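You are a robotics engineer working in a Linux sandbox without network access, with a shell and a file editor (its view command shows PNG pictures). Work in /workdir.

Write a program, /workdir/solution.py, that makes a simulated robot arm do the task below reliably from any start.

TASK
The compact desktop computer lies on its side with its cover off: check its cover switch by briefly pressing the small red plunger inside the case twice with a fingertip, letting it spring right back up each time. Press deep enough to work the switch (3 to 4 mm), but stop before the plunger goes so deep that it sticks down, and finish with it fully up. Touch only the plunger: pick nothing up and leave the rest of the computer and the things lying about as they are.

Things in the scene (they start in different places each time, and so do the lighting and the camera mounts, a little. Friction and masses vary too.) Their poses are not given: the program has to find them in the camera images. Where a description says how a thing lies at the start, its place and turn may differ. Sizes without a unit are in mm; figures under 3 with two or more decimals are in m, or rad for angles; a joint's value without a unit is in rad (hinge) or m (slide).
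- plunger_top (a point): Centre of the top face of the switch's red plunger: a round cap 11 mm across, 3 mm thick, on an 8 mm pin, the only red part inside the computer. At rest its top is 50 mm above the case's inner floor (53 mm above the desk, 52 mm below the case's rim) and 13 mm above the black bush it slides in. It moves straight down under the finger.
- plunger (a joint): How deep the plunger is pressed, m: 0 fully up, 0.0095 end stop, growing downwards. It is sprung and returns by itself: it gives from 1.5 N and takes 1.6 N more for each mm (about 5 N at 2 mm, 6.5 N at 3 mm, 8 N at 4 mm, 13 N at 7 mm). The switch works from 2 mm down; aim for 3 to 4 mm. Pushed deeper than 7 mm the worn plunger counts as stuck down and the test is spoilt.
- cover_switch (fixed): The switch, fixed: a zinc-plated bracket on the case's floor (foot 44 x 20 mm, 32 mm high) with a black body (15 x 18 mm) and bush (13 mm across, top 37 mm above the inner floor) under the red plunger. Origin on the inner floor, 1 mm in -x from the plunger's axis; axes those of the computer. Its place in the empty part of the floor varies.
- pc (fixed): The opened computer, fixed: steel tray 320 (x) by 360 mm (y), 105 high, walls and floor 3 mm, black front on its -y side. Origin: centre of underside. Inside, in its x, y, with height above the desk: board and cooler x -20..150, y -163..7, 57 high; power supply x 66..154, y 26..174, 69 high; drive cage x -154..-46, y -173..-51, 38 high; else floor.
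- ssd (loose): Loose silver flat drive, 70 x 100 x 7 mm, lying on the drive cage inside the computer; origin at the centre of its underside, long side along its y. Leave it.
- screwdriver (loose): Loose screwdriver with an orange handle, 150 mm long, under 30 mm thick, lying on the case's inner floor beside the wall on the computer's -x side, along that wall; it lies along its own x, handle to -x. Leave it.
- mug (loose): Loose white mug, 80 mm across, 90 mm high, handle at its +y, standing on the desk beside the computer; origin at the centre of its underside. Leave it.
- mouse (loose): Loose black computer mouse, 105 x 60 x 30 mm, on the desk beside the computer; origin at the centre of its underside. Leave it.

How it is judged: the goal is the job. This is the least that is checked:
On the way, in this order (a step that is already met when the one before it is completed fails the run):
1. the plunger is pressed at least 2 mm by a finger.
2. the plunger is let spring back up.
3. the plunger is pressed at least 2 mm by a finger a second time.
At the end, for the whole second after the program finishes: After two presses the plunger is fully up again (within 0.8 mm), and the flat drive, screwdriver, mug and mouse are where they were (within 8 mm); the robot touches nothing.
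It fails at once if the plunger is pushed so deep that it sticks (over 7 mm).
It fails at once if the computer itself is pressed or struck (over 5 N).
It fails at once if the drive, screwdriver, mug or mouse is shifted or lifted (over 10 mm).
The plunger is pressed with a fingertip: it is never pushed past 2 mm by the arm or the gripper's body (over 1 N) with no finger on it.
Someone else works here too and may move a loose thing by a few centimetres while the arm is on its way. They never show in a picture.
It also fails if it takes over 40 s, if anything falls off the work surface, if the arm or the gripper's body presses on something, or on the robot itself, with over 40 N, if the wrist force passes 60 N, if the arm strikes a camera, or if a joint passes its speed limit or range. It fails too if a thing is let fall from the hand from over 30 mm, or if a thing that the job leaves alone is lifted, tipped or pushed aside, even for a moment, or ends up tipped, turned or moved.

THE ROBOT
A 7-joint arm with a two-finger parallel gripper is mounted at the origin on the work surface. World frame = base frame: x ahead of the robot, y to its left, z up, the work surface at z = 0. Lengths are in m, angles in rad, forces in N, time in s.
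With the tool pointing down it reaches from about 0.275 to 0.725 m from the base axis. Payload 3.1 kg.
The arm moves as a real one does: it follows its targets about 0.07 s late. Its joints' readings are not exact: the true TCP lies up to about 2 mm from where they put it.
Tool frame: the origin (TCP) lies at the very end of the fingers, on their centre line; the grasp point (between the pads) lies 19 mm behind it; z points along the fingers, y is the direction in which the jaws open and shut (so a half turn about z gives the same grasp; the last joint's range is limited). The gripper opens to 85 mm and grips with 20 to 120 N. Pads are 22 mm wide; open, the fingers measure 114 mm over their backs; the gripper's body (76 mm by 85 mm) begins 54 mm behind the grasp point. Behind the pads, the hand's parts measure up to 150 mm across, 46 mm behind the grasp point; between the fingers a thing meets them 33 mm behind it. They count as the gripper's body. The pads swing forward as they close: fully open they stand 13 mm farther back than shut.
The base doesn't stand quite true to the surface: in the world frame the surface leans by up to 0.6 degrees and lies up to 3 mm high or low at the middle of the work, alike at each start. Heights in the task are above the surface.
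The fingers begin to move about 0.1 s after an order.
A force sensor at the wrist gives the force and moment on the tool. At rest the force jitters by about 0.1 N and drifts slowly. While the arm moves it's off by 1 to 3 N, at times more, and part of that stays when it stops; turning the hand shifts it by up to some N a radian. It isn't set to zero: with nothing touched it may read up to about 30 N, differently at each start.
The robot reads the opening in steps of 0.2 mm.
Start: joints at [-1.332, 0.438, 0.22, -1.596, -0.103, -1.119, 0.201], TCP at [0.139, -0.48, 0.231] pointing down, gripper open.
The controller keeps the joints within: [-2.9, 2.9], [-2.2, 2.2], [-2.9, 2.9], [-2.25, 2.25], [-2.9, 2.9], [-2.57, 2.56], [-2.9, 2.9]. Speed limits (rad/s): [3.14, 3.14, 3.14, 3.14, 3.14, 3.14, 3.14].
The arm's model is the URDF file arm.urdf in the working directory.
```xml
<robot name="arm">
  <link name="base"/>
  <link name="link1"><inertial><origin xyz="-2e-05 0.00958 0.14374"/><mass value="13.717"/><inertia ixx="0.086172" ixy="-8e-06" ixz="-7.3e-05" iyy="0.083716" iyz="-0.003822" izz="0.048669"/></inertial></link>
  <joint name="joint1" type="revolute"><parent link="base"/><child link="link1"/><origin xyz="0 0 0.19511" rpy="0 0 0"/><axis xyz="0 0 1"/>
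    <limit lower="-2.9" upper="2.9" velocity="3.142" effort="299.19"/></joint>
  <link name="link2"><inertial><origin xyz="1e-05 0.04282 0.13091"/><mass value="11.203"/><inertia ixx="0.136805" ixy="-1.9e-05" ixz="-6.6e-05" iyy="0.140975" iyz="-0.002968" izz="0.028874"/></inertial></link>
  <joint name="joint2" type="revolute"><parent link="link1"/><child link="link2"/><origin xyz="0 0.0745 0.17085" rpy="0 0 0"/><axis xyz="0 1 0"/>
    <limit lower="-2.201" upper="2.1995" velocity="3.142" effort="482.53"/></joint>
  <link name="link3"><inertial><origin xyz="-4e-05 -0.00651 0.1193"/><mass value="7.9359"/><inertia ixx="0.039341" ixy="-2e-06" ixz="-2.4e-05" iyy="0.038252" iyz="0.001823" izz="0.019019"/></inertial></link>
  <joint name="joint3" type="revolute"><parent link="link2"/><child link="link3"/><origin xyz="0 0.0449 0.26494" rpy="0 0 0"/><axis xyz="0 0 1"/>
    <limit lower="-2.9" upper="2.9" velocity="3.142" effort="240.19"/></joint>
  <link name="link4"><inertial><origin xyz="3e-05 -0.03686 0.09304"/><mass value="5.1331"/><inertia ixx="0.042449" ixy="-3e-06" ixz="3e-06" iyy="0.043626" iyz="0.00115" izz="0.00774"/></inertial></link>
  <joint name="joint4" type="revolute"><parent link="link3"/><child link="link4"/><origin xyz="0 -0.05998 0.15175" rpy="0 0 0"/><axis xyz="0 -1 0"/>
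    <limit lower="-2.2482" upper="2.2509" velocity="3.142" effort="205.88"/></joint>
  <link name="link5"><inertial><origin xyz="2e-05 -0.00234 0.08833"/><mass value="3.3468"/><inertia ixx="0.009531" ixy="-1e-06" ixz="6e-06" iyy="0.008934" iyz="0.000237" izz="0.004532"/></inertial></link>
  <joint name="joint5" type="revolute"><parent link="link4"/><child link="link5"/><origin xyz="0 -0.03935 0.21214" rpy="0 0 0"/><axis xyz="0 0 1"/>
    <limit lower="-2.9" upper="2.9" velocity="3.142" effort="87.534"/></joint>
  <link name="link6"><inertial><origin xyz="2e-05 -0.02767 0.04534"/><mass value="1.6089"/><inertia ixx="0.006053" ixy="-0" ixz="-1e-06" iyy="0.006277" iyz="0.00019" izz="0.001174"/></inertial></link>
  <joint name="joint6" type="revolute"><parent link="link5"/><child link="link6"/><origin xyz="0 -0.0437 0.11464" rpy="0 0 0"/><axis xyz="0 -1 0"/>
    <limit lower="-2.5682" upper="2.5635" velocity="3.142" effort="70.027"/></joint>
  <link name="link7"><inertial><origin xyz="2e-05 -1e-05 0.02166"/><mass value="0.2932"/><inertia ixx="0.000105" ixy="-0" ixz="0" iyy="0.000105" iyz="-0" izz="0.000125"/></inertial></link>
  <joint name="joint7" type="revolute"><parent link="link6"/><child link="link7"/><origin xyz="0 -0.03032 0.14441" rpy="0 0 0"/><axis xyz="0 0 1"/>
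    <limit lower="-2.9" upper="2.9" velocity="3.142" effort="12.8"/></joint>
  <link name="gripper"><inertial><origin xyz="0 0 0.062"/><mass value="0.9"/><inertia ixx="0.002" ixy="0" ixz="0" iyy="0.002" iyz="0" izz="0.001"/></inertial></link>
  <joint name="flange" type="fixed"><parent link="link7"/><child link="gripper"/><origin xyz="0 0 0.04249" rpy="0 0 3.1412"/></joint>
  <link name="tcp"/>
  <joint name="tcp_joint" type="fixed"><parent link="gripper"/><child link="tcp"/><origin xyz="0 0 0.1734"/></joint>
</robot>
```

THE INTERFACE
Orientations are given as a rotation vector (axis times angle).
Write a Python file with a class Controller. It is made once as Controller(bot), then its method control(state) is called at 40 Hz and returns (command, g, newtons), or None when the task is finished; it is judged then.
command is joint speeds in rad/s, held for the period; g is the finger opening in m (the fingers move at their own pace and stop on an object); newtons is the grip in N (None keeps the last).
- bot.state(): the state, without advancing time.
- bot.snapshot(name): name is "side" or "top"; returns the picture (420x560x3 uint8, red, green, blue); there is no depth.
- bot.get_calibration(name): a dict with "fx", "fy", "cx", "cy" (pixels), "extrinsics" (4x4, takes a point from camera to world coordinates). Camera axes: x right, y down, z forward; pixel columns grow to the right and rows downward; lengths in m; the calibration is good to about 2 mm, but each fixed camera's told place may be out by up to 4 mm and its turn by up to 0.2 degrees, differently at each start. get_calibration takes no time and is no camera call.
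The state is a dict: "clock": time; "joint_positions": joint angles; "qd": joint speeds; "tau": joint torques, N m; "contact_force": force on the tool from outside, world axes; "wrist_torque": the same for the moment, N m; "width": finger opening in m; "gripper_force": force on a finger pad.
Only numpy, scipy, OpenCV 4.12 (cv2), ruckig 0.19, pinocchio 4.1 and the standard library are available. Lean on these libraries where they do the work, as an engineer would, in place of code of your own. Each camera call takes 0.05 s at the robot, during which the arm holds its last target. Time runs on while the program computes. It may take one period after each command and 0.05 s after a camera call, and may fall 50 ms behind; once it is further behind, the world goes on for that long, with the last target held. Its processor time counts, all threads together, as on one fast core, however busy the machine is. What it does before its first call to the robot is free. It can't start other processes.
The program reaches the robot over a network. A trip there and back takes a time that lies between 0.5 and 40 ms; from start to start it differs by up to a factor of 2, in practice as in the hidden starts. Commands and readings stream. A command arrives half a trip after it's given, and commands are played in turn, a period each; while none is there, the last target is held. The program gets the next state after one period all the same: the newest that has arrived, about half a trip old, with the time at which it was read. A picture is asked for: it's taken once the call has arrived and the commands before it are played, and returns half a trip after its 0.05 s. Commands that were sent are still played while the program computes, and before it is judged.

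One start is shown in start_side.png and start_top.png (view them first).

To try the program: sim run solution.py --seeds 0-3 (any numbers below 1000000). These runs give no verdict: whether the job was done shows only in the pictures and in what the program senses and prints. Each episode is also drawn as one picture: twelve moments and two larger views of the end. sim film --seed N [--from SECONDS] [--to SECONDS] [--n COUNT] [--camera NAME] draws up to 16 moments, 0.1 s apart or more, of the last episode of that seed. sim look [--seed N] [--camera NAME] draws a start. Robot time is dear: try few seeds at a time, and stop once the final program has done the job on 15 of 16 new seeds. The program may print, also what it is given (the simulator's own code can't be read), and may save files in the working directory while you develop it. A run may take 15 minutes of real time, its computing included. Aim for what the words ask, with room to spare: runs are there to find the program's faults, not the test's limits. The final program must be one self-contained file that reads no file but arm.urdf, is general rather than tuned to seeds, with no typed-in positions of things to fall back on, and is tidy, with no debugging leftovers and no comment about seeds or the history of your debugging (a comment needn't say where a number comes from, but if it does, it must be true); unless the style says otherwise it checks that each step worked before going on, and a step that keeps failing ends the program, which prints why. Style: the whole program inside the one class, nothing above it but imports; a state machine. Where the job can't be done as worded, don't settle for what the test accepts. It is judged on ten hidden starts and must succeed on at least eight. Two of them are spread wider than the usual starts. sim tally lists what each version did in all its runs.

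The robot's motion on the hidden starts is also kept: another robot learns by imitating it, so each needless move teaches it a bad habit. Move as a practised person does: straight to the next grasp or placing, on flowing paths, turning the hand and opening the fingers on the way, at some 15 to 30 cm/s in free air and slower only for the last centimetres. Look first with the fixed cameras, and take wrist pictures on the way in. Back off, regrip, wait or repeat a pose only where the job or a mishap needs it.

View /workdir/start_side.png

View /workdir/start_top.png

```bash
cd /workdir; ls -la; sim --help; sim run --help; sim look --help; sim film --help; python -V; nproc
```

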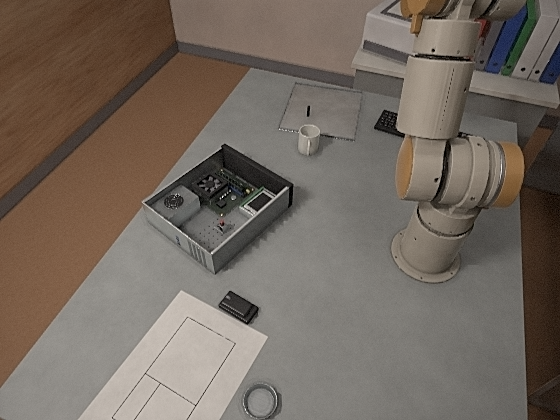

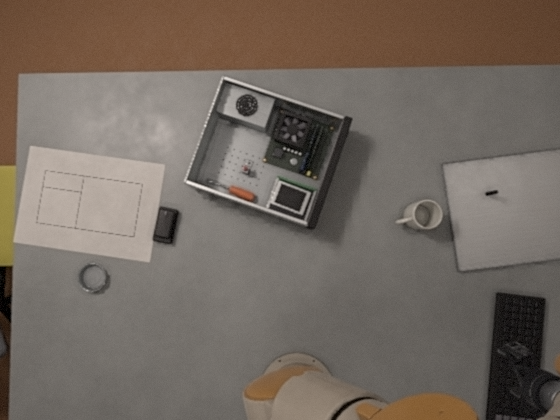

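```text
total 644
drwxr-xr-x  3 agent agent   4096 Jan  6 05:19 .
drwxr-xr-x 23 root  root    4096 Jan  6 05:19 ..
-rw-r--r--  1 agent agent   3505 Jan  1  1970 arm.urdf
drwxr-xr-x  2 agent agent   4096 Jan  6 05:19 pics
-rw-r--r--  1 agent agent 341988 Jan  1  1970 start_side.png
-rw-r--r--  1 agent agent 296694 Jan  1  1970 start_top.png
usage: sim [-h] {run,look,film,tally} ...

positional arguments:
  {run,look,film,tally}

options:
  -h, --help            show this help message and exit
usage: sim run [-h] [--seeds SEEDS] [--film] program

positional arguments:
  program

options:
  -h, --help     show this help message and exit
  --seeds SEEDS
  --film
usage: sim look [-h] [--seed SEED] [--camera CAMERA]

options:
  -h, --help       show this help message and exit
  --seed SEED
  --camera CAMERA
usage: sim film [-h] [--seed SEED] [--from START] [--to STOP] [--n N]
                [--camera CAMERA]

options:
  -h, --help       show this help message and exit
  --seed SEED
  --from START
  --to STOP
  --n N
  --camera CAMERA
Python 3.13.15
4
```

```bash
cd /workdir; sim look --seed 1; sim look --seed 2 --camera top; ls -la pics; cat arm.urdf | head -5; python -c "
import cv2
a=cv2.imread('start_top.png')[60:240,170:370];b=cv2.imread('start_side.png')[120:300,120:320]
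cv2.imwrite('z.png',cv2.resize(cv2.hconcat([a,b]),None,fx=4,fy=4,interpolation=cv2.INTER_CUBIC))"
```

View /workdir/z.png

```text
picture: /workdir/pics/look_1.png
picture: /workdir/pics/look_2.png
total 628
drwxr-xr-x 2 agent agent   4096 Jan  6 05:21 .
drwxr-xr-x 3 agent agent   4096 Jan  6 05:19 ..
-rw-r--r-- 1 agent agent 339416 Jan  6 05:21 look_1.png
-rw-r--r-- 1 agent agent 292033 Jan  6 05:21 look_2.png
<robot name="arm">
  <link name="base"/>
  <link name="link1"><inertial><origin xyz="-2e-05 0.00958 0.14374"/><mass value="13.717"/><inertia ixx="0.086172" ixy="-8e-06" ixz="-7.3e-05" iyy="0.083716" iyz="-0.003822" izz="0.048669"/></inertial></link>
  <joint name="joint1" type="revolute"><parent link="base"/><child link="link1"/><origin xyz="0 0 0.19511" rpy="0 0 0"/><axis xyz="0 0 1"/>
    <limit lower="-2.9" upper="2.9" velocity="3.142" effort="299.19"/></joint>
```

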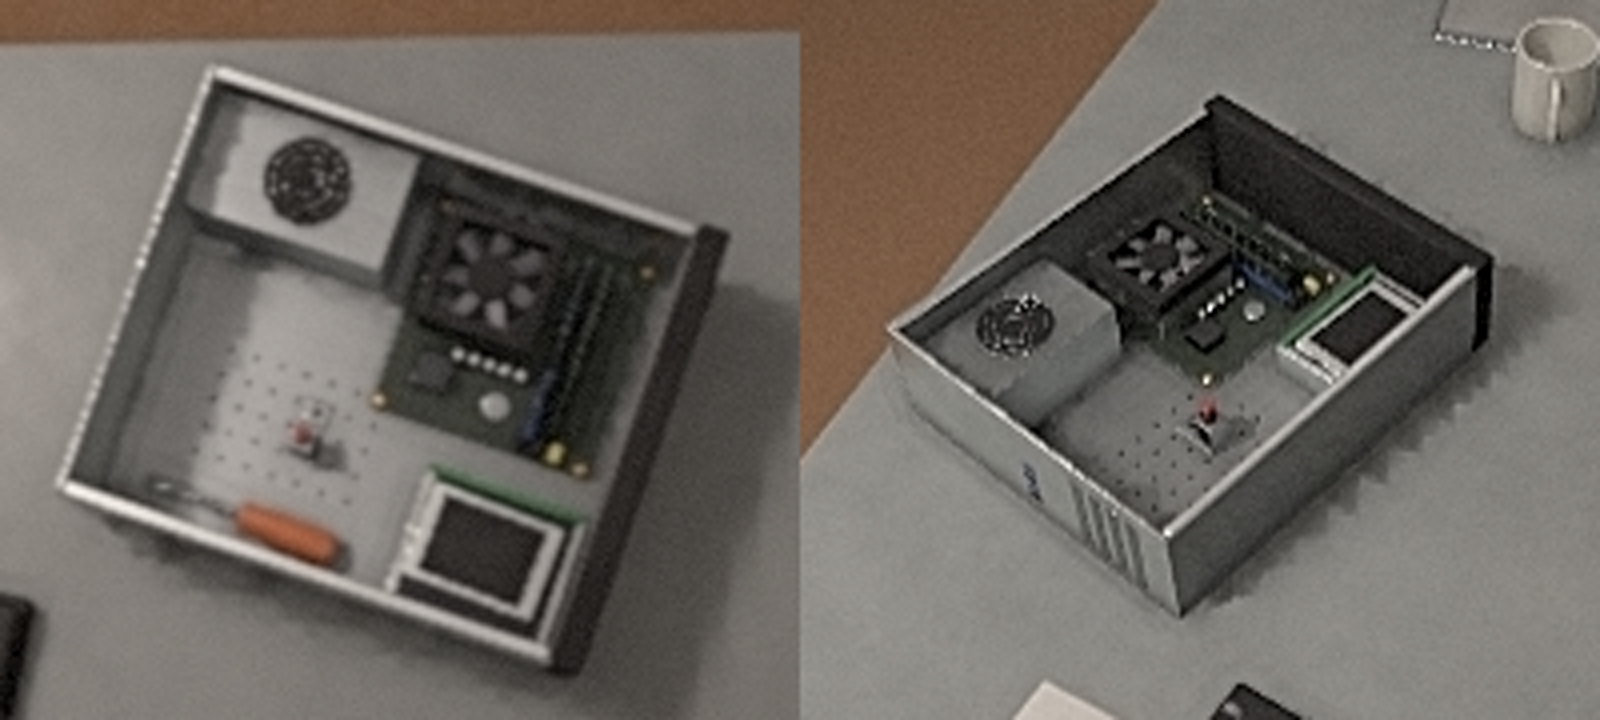

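```bash
cd /workdir; mkdir -p data; cat > cap.py <<'E'
import numpy as np, pickle, time, os
class Controller:
    def __init__(s, bot):
        s.bot=bot
    def control(s, st):
        d={'st':st}
        for n in ('top','side'):
            d[n]=[s.bot.snapshot(n) for _ in range(2)]
            d['c'+n]=s.bot.get_calibration(n)
        k=len(os.listdir('data'))
        pickle.dump(d,open(f'data/{k:02d}_{time.time_ns()}.pkl','wb'))
        print(st, d['ctop'], d['cside'], s.bot.state()['clock'])
        return None
E
time sim run cap.py --seeds 0-5; ls data pics
```

```text
seed 0: ran (1.57 s)
  peaks (forces smoothed over 0.04 s; joint_speed as a share of its limit): {'wrist_N': 0.23, 'joint_speed': 0.0}
  printed:
    {'clock': 0.0, 'joint_positions': array([-1.33165158,  0.43797076,  0.22057715, -1.59583411, -0.10170099,
           -1.11940989,  0.20131023]), 'qd': array([-3.95568780e-03, -1.29817720e-03, -3.73583600e-03,  9.50693466e-04,
           -9.36006742e-05,  1.17342972e-03,  4.91072480e-04]), 'tau': array([ 1.49513776e-01, -8.78201572e+01, -3.18365723e+00,  3.03922251e+01,
           -1.84752959e+00,  7.43033292e-03,  1.86436337e-02]), 'contact_force': array([  7.77200817,  15.09603034, -25.29594364]), 'wrist_torque': array([ 0.51304075, -0.02013429,  0.14425711]), 'gripper_force': 0.0, 'width': 0.08549999999999999} {'fx': 402.2847391963163, 'fy': 402.2847391963163, 'cx': 274.1751492640999, 'cy': 216.61927858774084, 'extrinsics': array([[-5.92199225e-03, -9.96844258e-01,  7.91609475e-02,
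             4.24765114e-01],
           [-9.99982058e-01,  5.83199965e-03, -1.36798056e-03,
             3.57603757e-02],
           [ 9.01996949e-04, -7.91676284e-02, -9.96860910e-01,
             1.19752150e+00],
           [ 0.00000000e+00,  0.00000000e+00,  0.00000000e+00,
             1.00000000e+00]])} {'fx': 409.1394222922975, 'fy': 409.1394222922975, 'cx': 275.45215955374425, 'cy': 208.22164599458296, 'extrinsics': array([[-0.92142591, -0.30265087,  0.24367345,  0.18954167],
           [-0.38823791,  0.69183363, -0.60880009,  0.85122884],
           [ 0.01567239, -0.65556745, -0.75497397,  1.07128012],
           [ 0.        ,  0.        ,  0.        ,  1.        ]])} 0.2583
seed 1: ran (1.59 s)
  peaks (forces smoothed over 0.04 s; joint_speed as a share of its limit): {'wrist_N': 0.23, 'joint_speed': 0.0}
  printed:
    {'clock': 0.0, 'joint_positions': array([-1.33164455,  0.4379772 ,  0.22056735, -1.5958411 , -0.10169901,
           -1.1193913 ,  0.20129634]), 'qd': array([-3.80357000e-03, -9.11852441e-04, -1.75116380e-03,  1.85061494e-03,
            3.69782743e-05,  3.83819556e-04,  7.89098986e-04]), 'tau': array([ 1.52223602e-01, -8.77999935e+01, -3.17396382e+00,  3.04162277e+01,
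           -1.82956804e+00,  1.51745982e-02,  1.83279247e-02]), 'contact_force': array([  2.29176405, -14.27866996,  -6.51985726]), 'wrist_torque': array([ 0.03742972, -0.01951386,  0.04426734]), 'gripper_force': 0.0, 'width': 0.08549999999999999} {'fx': 402.2847391963163, 'fy': 402.2847391963163, 'cx': 274.1751492640999, 'cy': 216.61927858774084, 'extrinsics': array([[-2.01961107e-02, -9.95855520e-01,  8.86786408e-02,
             4.09829129e-01],
           [-9.99792745e-01,  2.03440926e-02,  7.65143523e-04,
             4.55470941e-02],
           [-2.56605888e-03, -8.86448087e-02, -9.96059995e-01,
             1.22024595e+00],
           [ 0.00000000e+00,  0.00000000e+00,  0.00000000e+00,
             1.00000000e+00]])} {'fx': 409.1394222922975, 'fy': 409.1394222922975, 'cx': 275.45215955374425, 'cy': 208.22164599458296, 'extrinsics': array([[-0.93439965, -0.26344799,  0.23977584,  0.18911292],
           [-0.35605036,  0.71185808, -0.60538105,  0.86574634],
           [-0.01119995, -0.65104011, -0.75896069,  1.08547983],
           [ 0.        ,  0.        ,  0.        ,  1.        ]])} 0.2833
seed 2: ran (1.56 s)
  peaks (forces smoothed over 0.04 s; joint_speed as a share of its limit): {'wrist_N': 0.23, 'joint_speed': 0.0}
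  printed:
    {'clock': 0.0, 'joint_positions': array([-1.33163508,  0.43797744,  0.22057187, -1.59583476, -0.10170666,
           -1.11938566,  0.20130102]), 'qd': array([-2.26697207e-03, -4.96804419e-04, -2.25091316e-03,  1.92316968e-04,
           -9.14374976e-05, -1.46965130e-04,  4.67540631e-04]), 'tau': array([ 1.49150015e-01, -8.78185014e+01, -3.20410003e+00,  3.03920052e+01,
           -1.84200554e+00,  8.79881310e-03, -3.16657286e-03]), 'contact_force': array([ -0.57967832,  -5.533817  , -21.67827169]), 'wrist_torque': array([ 0.10246682, -0.32897867,  0.08031183]), 'gripper_force': 0.0, 'width': 0.08549999999999999} {'fx': 402.2847391963163, 'fy': 402.2847391963163, 'cx': 274.1751492640999, 'cy': 216.61927858774084, 'extrinsics': array([[ 0.01501252, -0.99640559,  0.08336982,  0.41951828],
           [-0.99957328, -0.01704505, -0.02372172,  0.06345469],
           [ 0.0250575 , -0.08297812, -0.99623629,  1.22330404],
           [ 0.        ,  0.        ,  0.        ,  1.        ]])} {'fx': 409.1394222922975, 'fy': 409.1394222922975, 'cx': 275.45215955374425, 'cy': 208.22164599458296, 'extrinsics': array([[-0.92184273, -0.29640032,  0.24970547,  0.18492413],
           [-0.38752315,  0.69555848, -0.60499935,  0.86841636],
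           [ 0.00563724, -0.65448091, -0.75605751,  1.1069044 ],
           [ 0.        ,  0.        ,  0.        ,  1.        ]])} 0.25
seed 3: ran (1.57 s)
  peaks (forces smoothed over 0.04 s; joint_speed as a share of its limit): {'wrist_N': 0.23, 'joint_speed': 0.0}
  printed:
    {'clock': 0.0, 'joint_positions': array([-1.3316419 ,  0.43797618,  0.22056485, -1.59583556, -0.10168954,
           -1.119395  ,  0.20130324]), 'qd': array([-0.00280997, -0.0002915 , -0.0030796 ,  0.00043452, -0.00059542,
           -0.00103874,  0.00033188]), 'tau': array([ 1.69621405e-01, -8.78098909e+01, -3.19357280e+00,  3.03735907e+01,
           -1.84252975e+00,  2.05023182e-02,  2.25361706e-02]), 'contact_force': array([ 7.09111071, -0.08902253,  0.54403094]), 'wrist_torque': array([-0.00725991, -0.0933476 ,  0.05469394]), 'gripper_force': 0.0, 'width': 0.08549999999999999} {'fx': 402.2847391963163, 'fy': 402.2847391963163, 'cx': 274.1751492640999, 'cy': 216.61927858774084, 'extrinsics': array([[ 0.02328031, -0.99827253,  0.05394418,  0.43278622],
           [-0.99966471, -0.02263309,  0.01257807,  0.04653017],
           [-0.01133542, -0.05421892, -0.99846473,  1.22455685],
           [ 0.        ,  0.        ,  0.        ,  1.        ]])} {'fx': 409.1394222922975, 'fy': 409.1394222922975, 'cx': 275.45215955374425, 'cy': 208.22164599458296, 'extrinsics': array([[-0.92580894, -0.28593252,  0.24722541,  0.16913196],
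           [-0.37783271,  0.68106064, -0.62721515,  0.8731662 ],
           [ 0.01096571, -0.67409124, -0.73856668,  1.07114894],
           [ 0.        ,  0.        ,  0.        ,  1.        ]])} 0.2583
seed 4: ran (1.6 s)
  peaks (forces smoothed over 0.04 s; joint_speed as a share of its limit): {'wrist_N': 0.23, 'joint_speed': 0.0}
  printed:
    {'clock': 0.0, 'joint_positions': array([-1.33164289,  0.4379775 ,  0.22056988, -1.59582992, -0.10169754,
           -1.11939548,  0.20128798]), 'qd': array([-0.0032162 , -0.0013293 , -0.00335189,  0.00119603, -0.00019645,
           -0.00061417,  0.00032919]), 'tau': array([ 1.56386102e-01, -8.78348200e+01, -3.20094126e+00,  3.03957030e+01,
           -1.85170246e+00,  3.53438858e-02, -8.05122149e-03]), 'contact_force': array([-17.5795546 ,  -1.41527356,  -5.34919159]), 'wrist_torque': array([-0.07557054,  0.48240811,  0.14791274]), 'gripper_force': 0.0, 'width': 0.08549999999999999} {'fx': 402.2847391963163, 'fy': 402.2847391963163, 'cx': 274.1751492640999, 'cy': 216.61927858774084, 'extrinsics': array([[ 0.01328688, -0.99566003,  0.09211164,  0.41049314],
           [-0.99978438, -0.01175855,  0.01711505,  0.03272878],
           [-0.01595767, -0.09231919, -0.99560159,  1.22448873],
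           [ 0.        ,  0.        ,  0.        ,  1.        ]])} {'fx': 409.1394222922975, 'fy': 409.1394222922975, 'cx': 275.45215955374425, 'cy': 208.22164599458296, 'extrinsics': array([[-0.93935901, -0.26751175,  0.21457425,  0.20489993],
           [-0.34286719,  0.72014186, -0.60318968,  0.83927219],
           [ 0.00683643, -0.64018214, -0.76819275,  1.0998638 ],
           [ 0.        ,  0.        ,  0.        ,  1.        ]])} 0.2917
seed 5: ran (1.57 s)
  peaks (forces smoothed over 0.04 s; joint_speed as a share of its limit): {'wrist_N': 0.23, 'joint_speed': 0.0}
  printed:
    {'clock': 0.0, 'joint_positions': array([-1.33164137,  0.43797004,  0.22056805, -1.59584628, -0.1016962 ,
           -1.11940431,  0.20128585]), 'qd': array([-0.00342566, -0.00178947, -0.00255799,  0.00093448, -0.00013689,
           -0.00171779, -0.00027394]), 'tau': array([ 1.64796322e-01, -8.78397174e+01, -3.18246093e+00,  3.03643094e+01,
           -1.85534105e+00,  3.79119619e-03,  2.68721261e-02]), 'contact_force': array([  3.52028658, -17.77989921,  -3.45271469]), 'wrist_torque': array([-1.19906141, -0.12464787, -0.57012643]), 'gripper_force': 0.0, 'width': 0.08549999999999999} {'fx': 402.2847391963163, 'fy': 402.2847391963163, 'cx': 274.1751492640999, 'cy': 216.61927858774084, 'extrinsics': array([[-0.01477859, -0.99716354,  0.07380023,  0.41870711],
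           [-0.99976024,  0.0135437 , -0.0172055 ,  0.05805472],
           [ 0.01615717, -0.07403681, -0.99712461,  1.21157335],
           [ 0.        ,  0.        ,  0.        ,  1.        ]])} {'fx': 409.1394222922975, 'fy': 409.1394222922975, 'cx': 275.45215955374425, 'cy': 208.22164599458296, 'extrinsics': array([[-0.9323419 , -0.26157538,  0.24963354,  0.17325694],
           [-0.3612611 ,  0.70278542, -0.61284832,  0.86262546],
           [-0.01513278, -0.66156706, -0.7497333 ,  1.08987837],
           [ 0.        ,  0.        ,  0.        ,  1.        ]])} 0.2583
6 run
data:
00_1799212906618061033.pkl
01_1799212906737594008.pkl
02_1799212907226818538.pkl
03_1799212907235968945.pkl
04_1799212909308468057.pkl
05_1799212909335911457.pkl

pics:
look_1.png
look_2.png

real	0m5.569s
user	0m0.026s
sys	0m0.004s
```

```bash
cd /workdir; cat > v.py <<'E'
import pickle,glob,cv2,numpy as np
D=[pickle.load(open(f,'rb')) for f in sorted(glob.glob('data/*.pkl'))]
for n in('top','side'):
    ims=[d[n][0][...,::-1] for d in D[:6]]
    cv2.imwrite(n+'.png',cv2.vconcat([cv2.hconcat(ims[:3]),cv2.hconcat(ims[3:6])]))
E
python v.py
```

View /workdir/top.png

View /workdir/side.png

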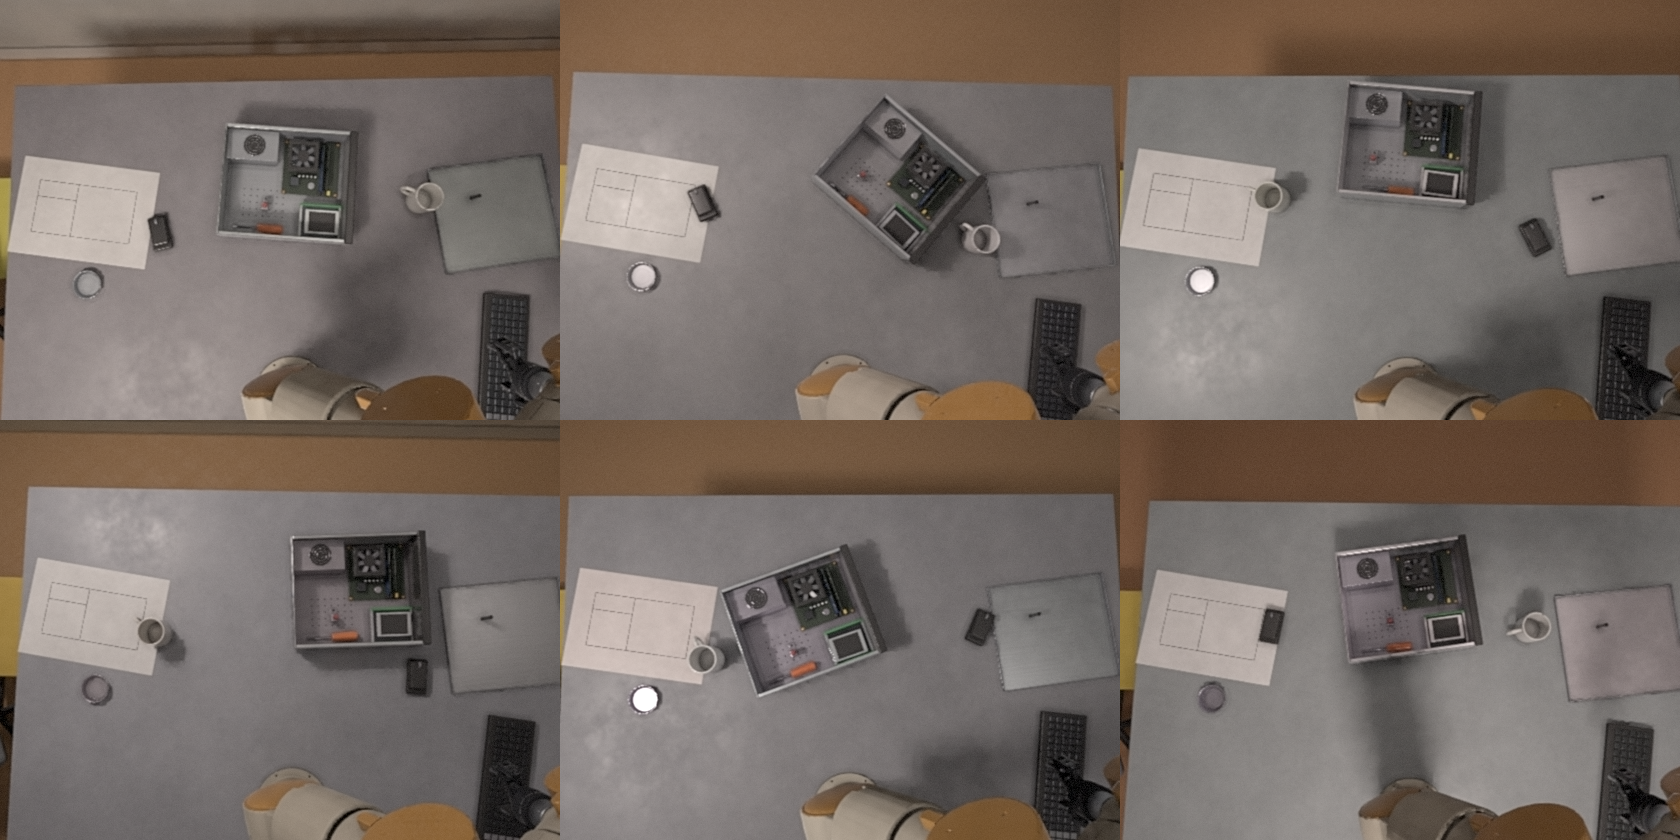

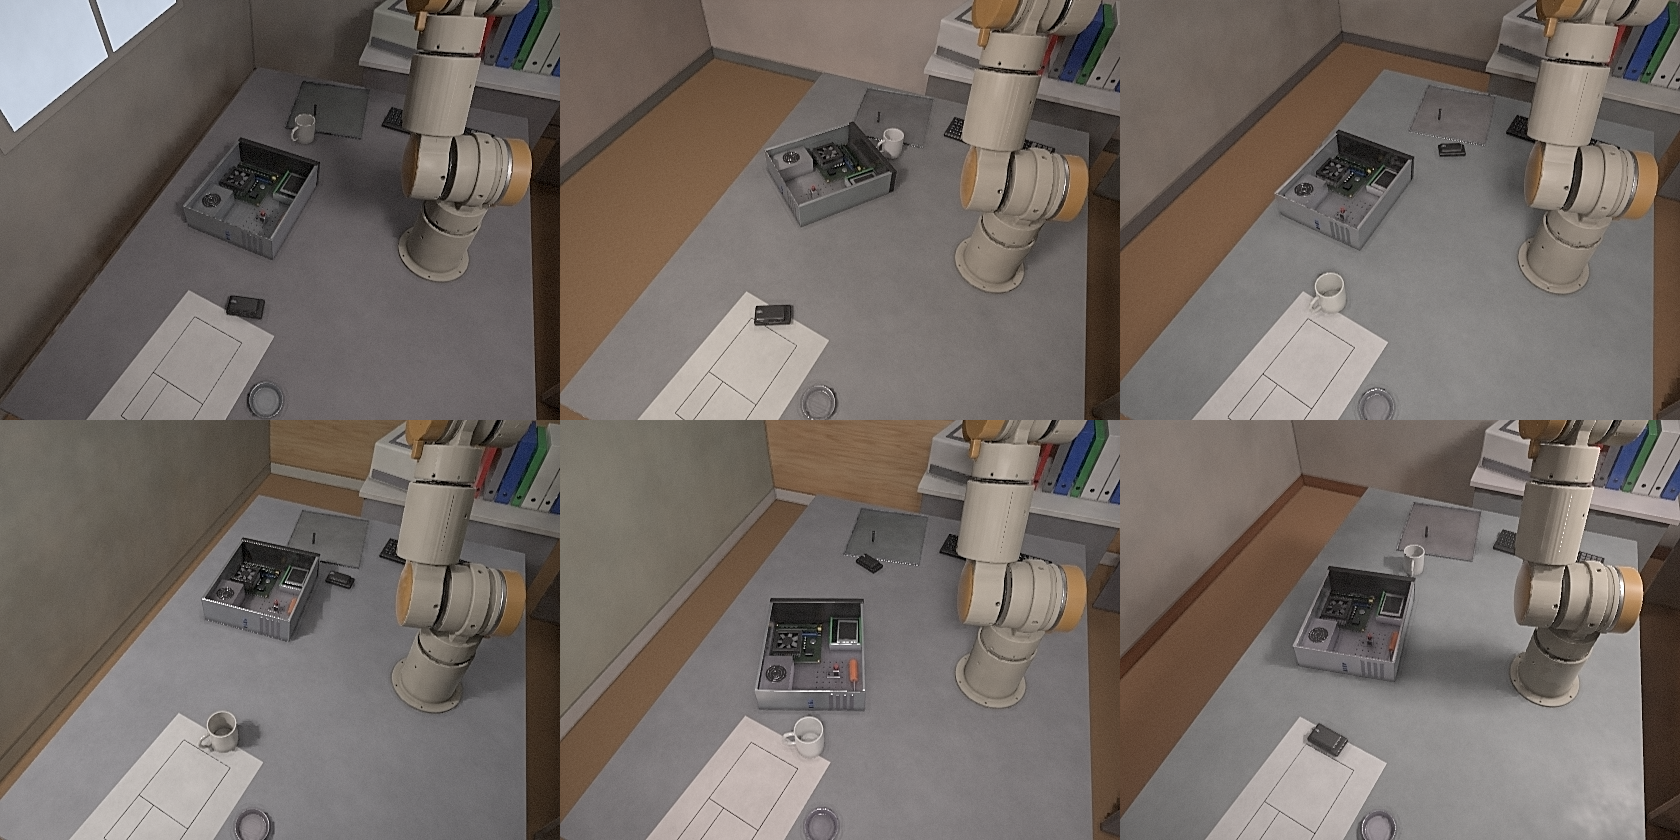

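```bash
cd /workdir; cat > v2.py <<'E'
import pickle,glob,cv2,numpy as np
np.set_printoptions(precision=4,suppress=True,linewidth=160)
D=[pickle.load(open(f,'rb')) for f in sorted(glob.glob('data/*.pkl'))]
def hit(c,uv,z):
    T=c['extrinsics'];r=T[:3,:3]@[(uv[0]-c['cx'])/c['fx'],(uv[1]-c['cy'])/c['fy'],1]
    return T[:3,3]+r*(z-T[2,3])/r[2]
rows={'top':[],'side':[],'top2':[],'side2':[]}
for k,d in enumerate(D):
  for n in('top','side'):
    im=np.mean(d[n],0).astype(np.float32)
    R,G,B=[im[...,i] for i in range(3)]
    red=R-G-np.abs(G-B)*1.0
    red=cv2.GaussianBlur(red,(0,0),.8)
    N,l,st,ce=cv2.connectedComponentsWithStats((red>14).astype(np.uint8))
    best=None
    for i in range(1,N):
        p=hit(d['c'+n],ce[i],.053)
        if .2<p[0]<.85 and abs(p[1])<.5 and st[i,4]>2:
            m=l==i
            print(k,n,ce[i],st[i,4],p,red[m].max().round(1),im[m].mean(0).round())
            if st[i,4]<45 and(best is None or red[m].max()>best[0]):best=(red[m].max(),ce[i])
    u,v=best[1].round().astype(int)
    rows[n].append(cv2.resize(im[v-12:v+13,u-12:u+13,::-1].astype(np.uint8),None,fx=10,fy=10,interpolation=0))
    rows[n+'2'].append(cv2.resize(cv2.cvtColor(np.clip((R-G)[v-12:v+13,u-12:u+13]*3,0,255).astype(np.uint8),8),None,fx=10,fy=10,interpolation=0))
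cv2.imwrite('z.png',cv2.vconcat([cv2.hconcat(r) for r in rows.values()]))
E
python v2.py
```

View /workdir/z.png

```text
0 top [264.  204.5] 44 [0.5499 0.0754 0.053 ] 39.9 [132. 104. 102.]
0 top [269.4901 228.1584] 202 [0.4804 0.0607 0.053 ] 28.2 [107.  68.  51.]
0 side [262.2174 212.3913] 23 [0.5498 0.0743 0.053 ] 27.4 [83. 61. 61.]
1 top [302.4286 173.6735] 49 [ 0.6461 -0.0459  0.053 ] 35.3 [101.  77.  76.]
1 top [297.3455 205.0262] 191 [ 0.5527 -0.0318  0.053 ] 24.7 [105.  68.  52.]
Traceback (most recent call last):
  File "/workdir/v2.py", line 22, in <module>
    u,v=best[1].round().astype(int)
        ~~~~^^^
TypeError: 'NoneType' object is not subscriptable
```

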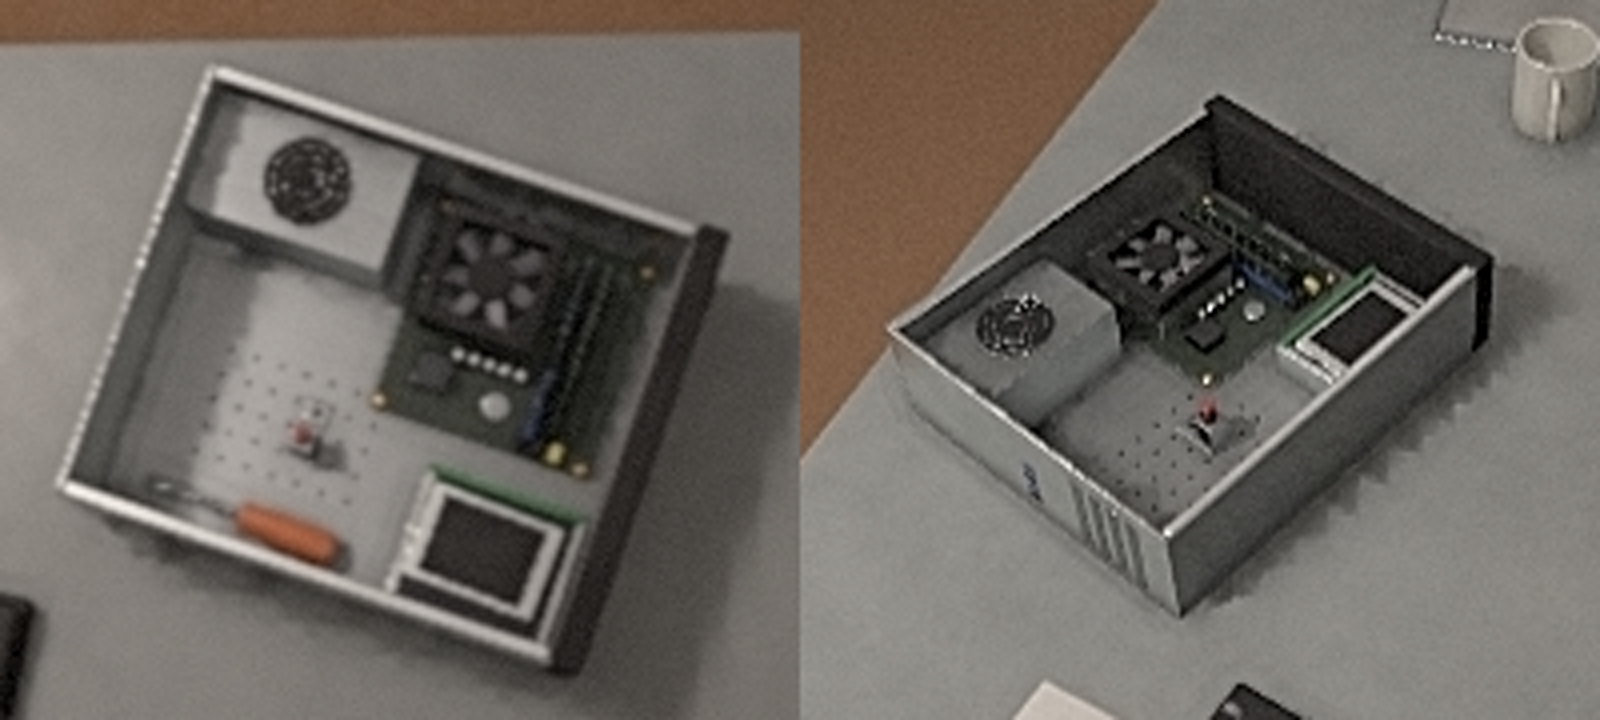

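```bash
cd /workdir; cat > v2.py <<'E'
import pickle,glob,cv2,numpy as np
np.set_printoptions(precision=4,suppress=True,linewidth=160)
D=[pickle.load(open(f,'rb')) for f in sorted(glob.glob('data/*.pkl'))]
def hit(c,uv,z):
    T=c['extrinsics'];r=T[:3,:3]@[(uv[0]-c['cx'])/c['fx'],(uv[1]-c['cy'])/c['fy'],1]
    return T[:3,3]+r*(z-T[2,3])/r[2]
rows={'top':[],'side':[],'top2':[],'side2':[]}
for k,d in enumerate(D):
  for n in('top','side'):
    im=np.mean(d[n],0).astype(np.float32)
    s=cv2.GaussianBlur(im,(0,0),1.0)
    R,G,B=[s[...,i] for i in range(3)]
    rg=R-G
    th=cv2.morphologyEx(rg,cv2.MORPH_TOPHAT,cv2.getStructuringElement(2,(13,13)))
    red=rg-np.abs(G-B)
    ring=np.zeros((17,17),np.uint8);cv2.circle(ring,(8,8),7,1,1)
    sc=np.minimum(red,rg-cv2.dilate(rg,ring))
    pk=np.argwhere((sc==cv2.dilate(sc,np.ones((9,9))))&(sc>5))
    c=[]
    for v,u in pk:
        p=hit(d['c'+n],(u,v),.053)
        if .2<p[0]<.85 and abs(p[1])<.5: c.append((sc[v,u],u,v,p))
    c.sort(key=lambda x:-x[0])
    for x in c[:3]: print(k,n,x[0].round(1),x[1],x[2],x[3],s[x[2],x[1]].round())
    u,v=c[0][1:3]
    rows[n].append(cv2.resize(im[v-12:v+13,u-12:u+13,::-1].astype(np.uint8),None,fx=10,fy=10,interpolation=0))
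    rows[n+'2'].append(cv2.resize(cv2.cvtColor(np.clip((im[...,0]-im[...,1])[v-12:v+13,u-12:u+13]*4,0,255).astype(np.uint8),8),None,fx=10,fy=10,interpolation=0))
cv2.imwrite('z.png',cv2.vconcat([cv2.hconcat(r) for r in rows.values()]))
E
python v2.py
```

View /workdir/z.png

```text
0 top 32.8 264 204 [0.5514 0.0754 0.053 ] [136.  96.  95.]
0 side 22.4 262 212 [0.5511 0.073  0.053 ] [95. 70. 70.]
1 top 26.3 302 174 [ 0.6451 -0.0447  0.053 ] [107.  73.  72.]
1 side 22.7 253 187 [ 0.6454 -0.0358  0.053 ] [107.  78.  77.]
2 top 28.0 253 157 [0.6887 0.0943 0.053 ] [113.  77.  77.]
2 side 28.4 222 209 [0.6777 0.1036 0.053 ] [111.  78.  78.]
3 top 23.8 335 196 [ 0.5604 -0.1149  0.053 ] [111.  77.  77.]
3 side 21.0 276 182 [ 0.5561 -0.1099  0.053 ] [100.  72.  73.]
3 side 9.4 292 185 [ 0.4979 -0.1178  0.053 ] [151. 110.  92.]
4 top 26.6 233 232 [0.4617 0.1571 0.053 ] [122.  84.  87.]
4 side 30.7 276 246 [0.46   0.1613 0.053 ] [131.  91.  94.]
5 top 21.8 270 200 [0.5677 0.0658 0.053 ] [94. 63. 64.]
5 side 18.4 249 215 [0.5688 0.0747 0.053 ] [98. 73. 75.]
```

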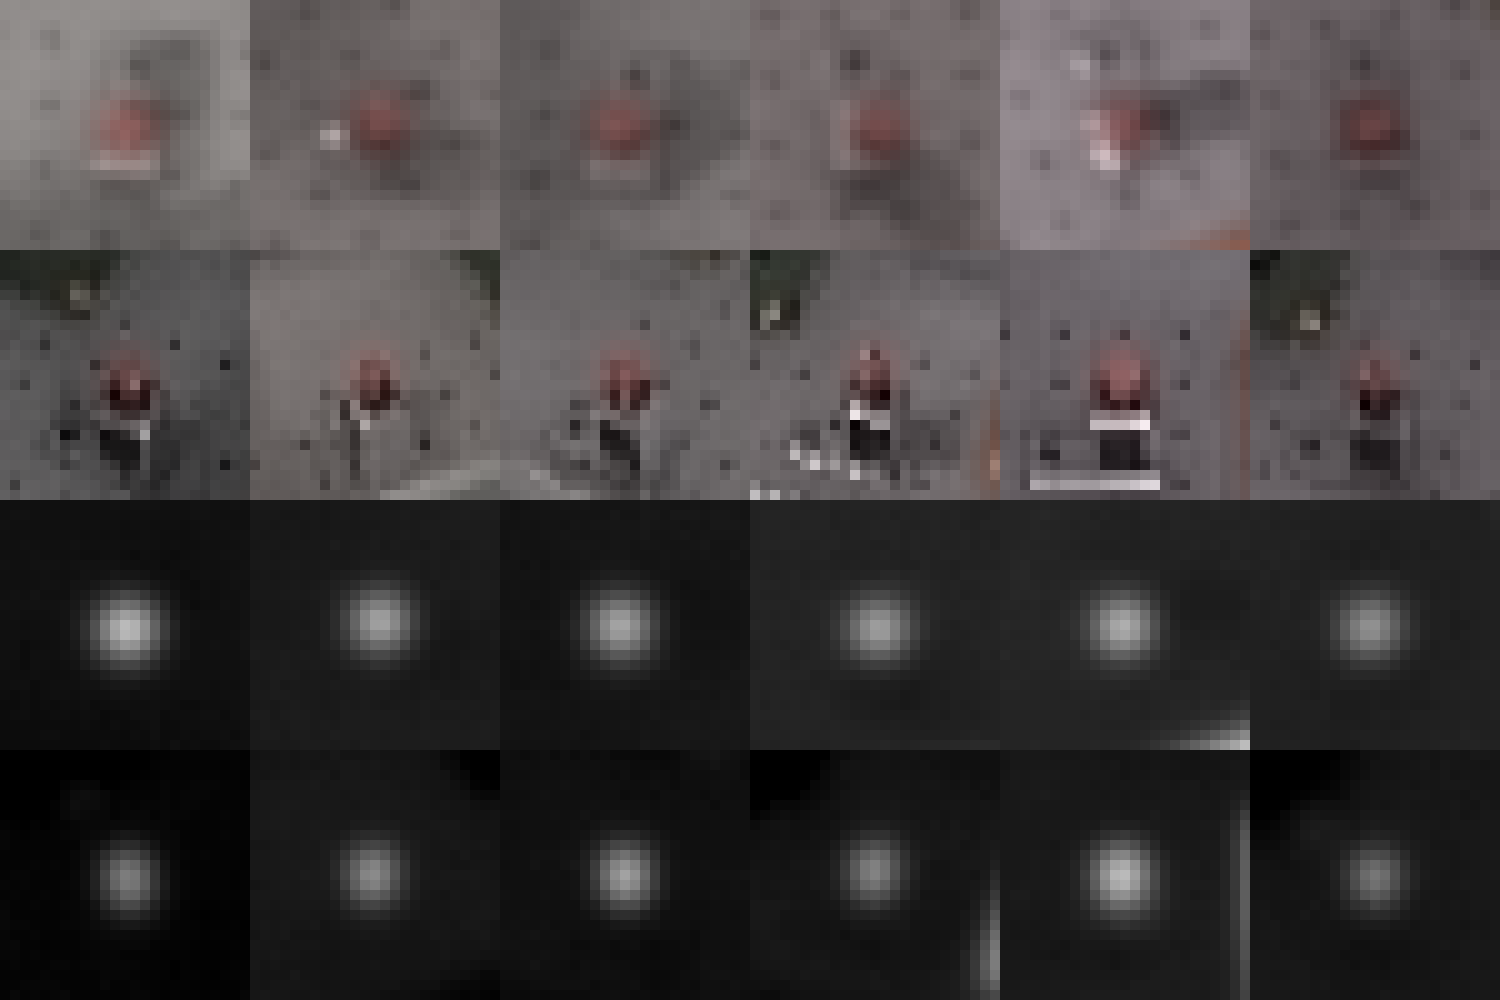

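```bash
cd /workdir; cat > solution.py <<'E'
import cv2
import numpy as np
import pinocchio as pin
from ruckig import InputParameter, OutputParameter, Ruckig
from scipy.interpolate import BSpline
from scipy.ndimage import percentile_filter
from scipy.spatial.transform import Rotation, Slerp


class Controller:
    DT = 0.025
    TOP_HEIGHT = 0.053
    RED_HEIGHT = {"top": 0.052, "side": 0.050}
    PRELOAD = 1.5
    STIFFNESS = 1600.0
    DEPTH = 0.0035

    def __init__(self, bot):
        self.model = pin.buildModelFromUrdf("arm.urdf")
        self.data = self.model.createData()
        self.tcp = self.model.getFrameId("tcp")
        self.bot = bot

    def pose(self, q):
        pin.framesForwardKinematics(self.model, self.data, q)
        return self.data.oMf[self.tcp].copy()
E
python - <<'E'
import numpy as np, pinocchio as pin, ruckig
np.set_printoptions(precision=3,suppress=True,linewidth=160)
from solution import Controller
c=Controller(None)
q0=np.array([-1.332, 0.438, 0.22, -1.596, -0.103, -1.119, 0.201])
print(c.pose(q0))
for r in (.3,.35,.45,.55,.65,.7,.72,.74):
  for z in (.05,.2):
    q=q0.copy();q[0]=0
    R=c.pose(q).rotation
    for i in range(300):
        M=c.pose(q);e=np.r_[np.array([r,0,z])-M.translation,pin.log3(R@M.rotation.T)]
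        J=pin.computeFrameJacobian(c.model,c.data,q,c.tcp,pin.LOCAL_WORLD_ALIGNED)
        q+=.3*J.T@np.linalg.solve(J@J.T+1e-4*np.eye(6),e)
    print(r,z,q,np.linalg.norm(e).round(4))
E
```

```text
  R =
     0.27933    -0.960195  4.27297e-05
   -0.960195     -0.27933  4.10401e-05
-2.74708e-05 -5.24926e-05           -1
  p =   0.13949 -0.480144  0.231146

0.3 0.05 [ 0.166  0.521  0.019 -2.364 -0.037 -0.257  0.174] 0.0
0.3 0.2 [ 0.133  0.111  0.052 -2.196 -0.008 -0.835  0.146] 0.0
0.35 0.05 [ 0.119  0.562  0.045 -2.222 -0.069 -0.359  0.178] 0.0
0.35 0.2 [ 0.085  0.208  0.083 -2.069 -0.022 -0.866  0.136] 0.0
0.45 0.05 [ 0.038  0.663  0.113 -1.927 -0.131 -0.558  0.195] 0.0
0.45 0.2 [ 0.003  0.388  0.158 -1.793 -0.072 -0.967  0.146] 0.0
0.55 0.05 [-0.03   0.792  0.201 -1.6   -0.205 -0.771  0.217] 0.0
0.55 0.2 [-0.061  0.571  0.253 -1.472 -0.151 -1.118  0.176] 0.0
0.65 0.05 [-0.083  0.96   0.327 -1.201 -0.312 -1.029  0.23 ] 0.0
0.65 0.2 [-0.103  0.787  0.392 -1.057 -0.281 -1.346  0.202] 0.0
0.7 0.05 [-0.097  1.074  0.424 -0.937 -0.399 -1.2    0.222] 0.0
0.7 0.2 [-0.105  0.933  0.515 -0.754 -0.407 -1.526  0.195] 0.0
0.72 0.05 [-0.098  1.131  0.481 -0.801 -0.451 -1.287  0.211] 0.0
0.72 0.2 [-0.095  1.014  0.61  -0.57  -0.509 -1.64   0.176] 0.0
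0.74 0.05 [-0.092  1.204  0.566 -0.625 -0.533 -1.4    0.188] 0.0
0.74 0.2 [-0.143  1.094  1.013 -0.4   -0.889 -1.812  0.161] 0.0
```

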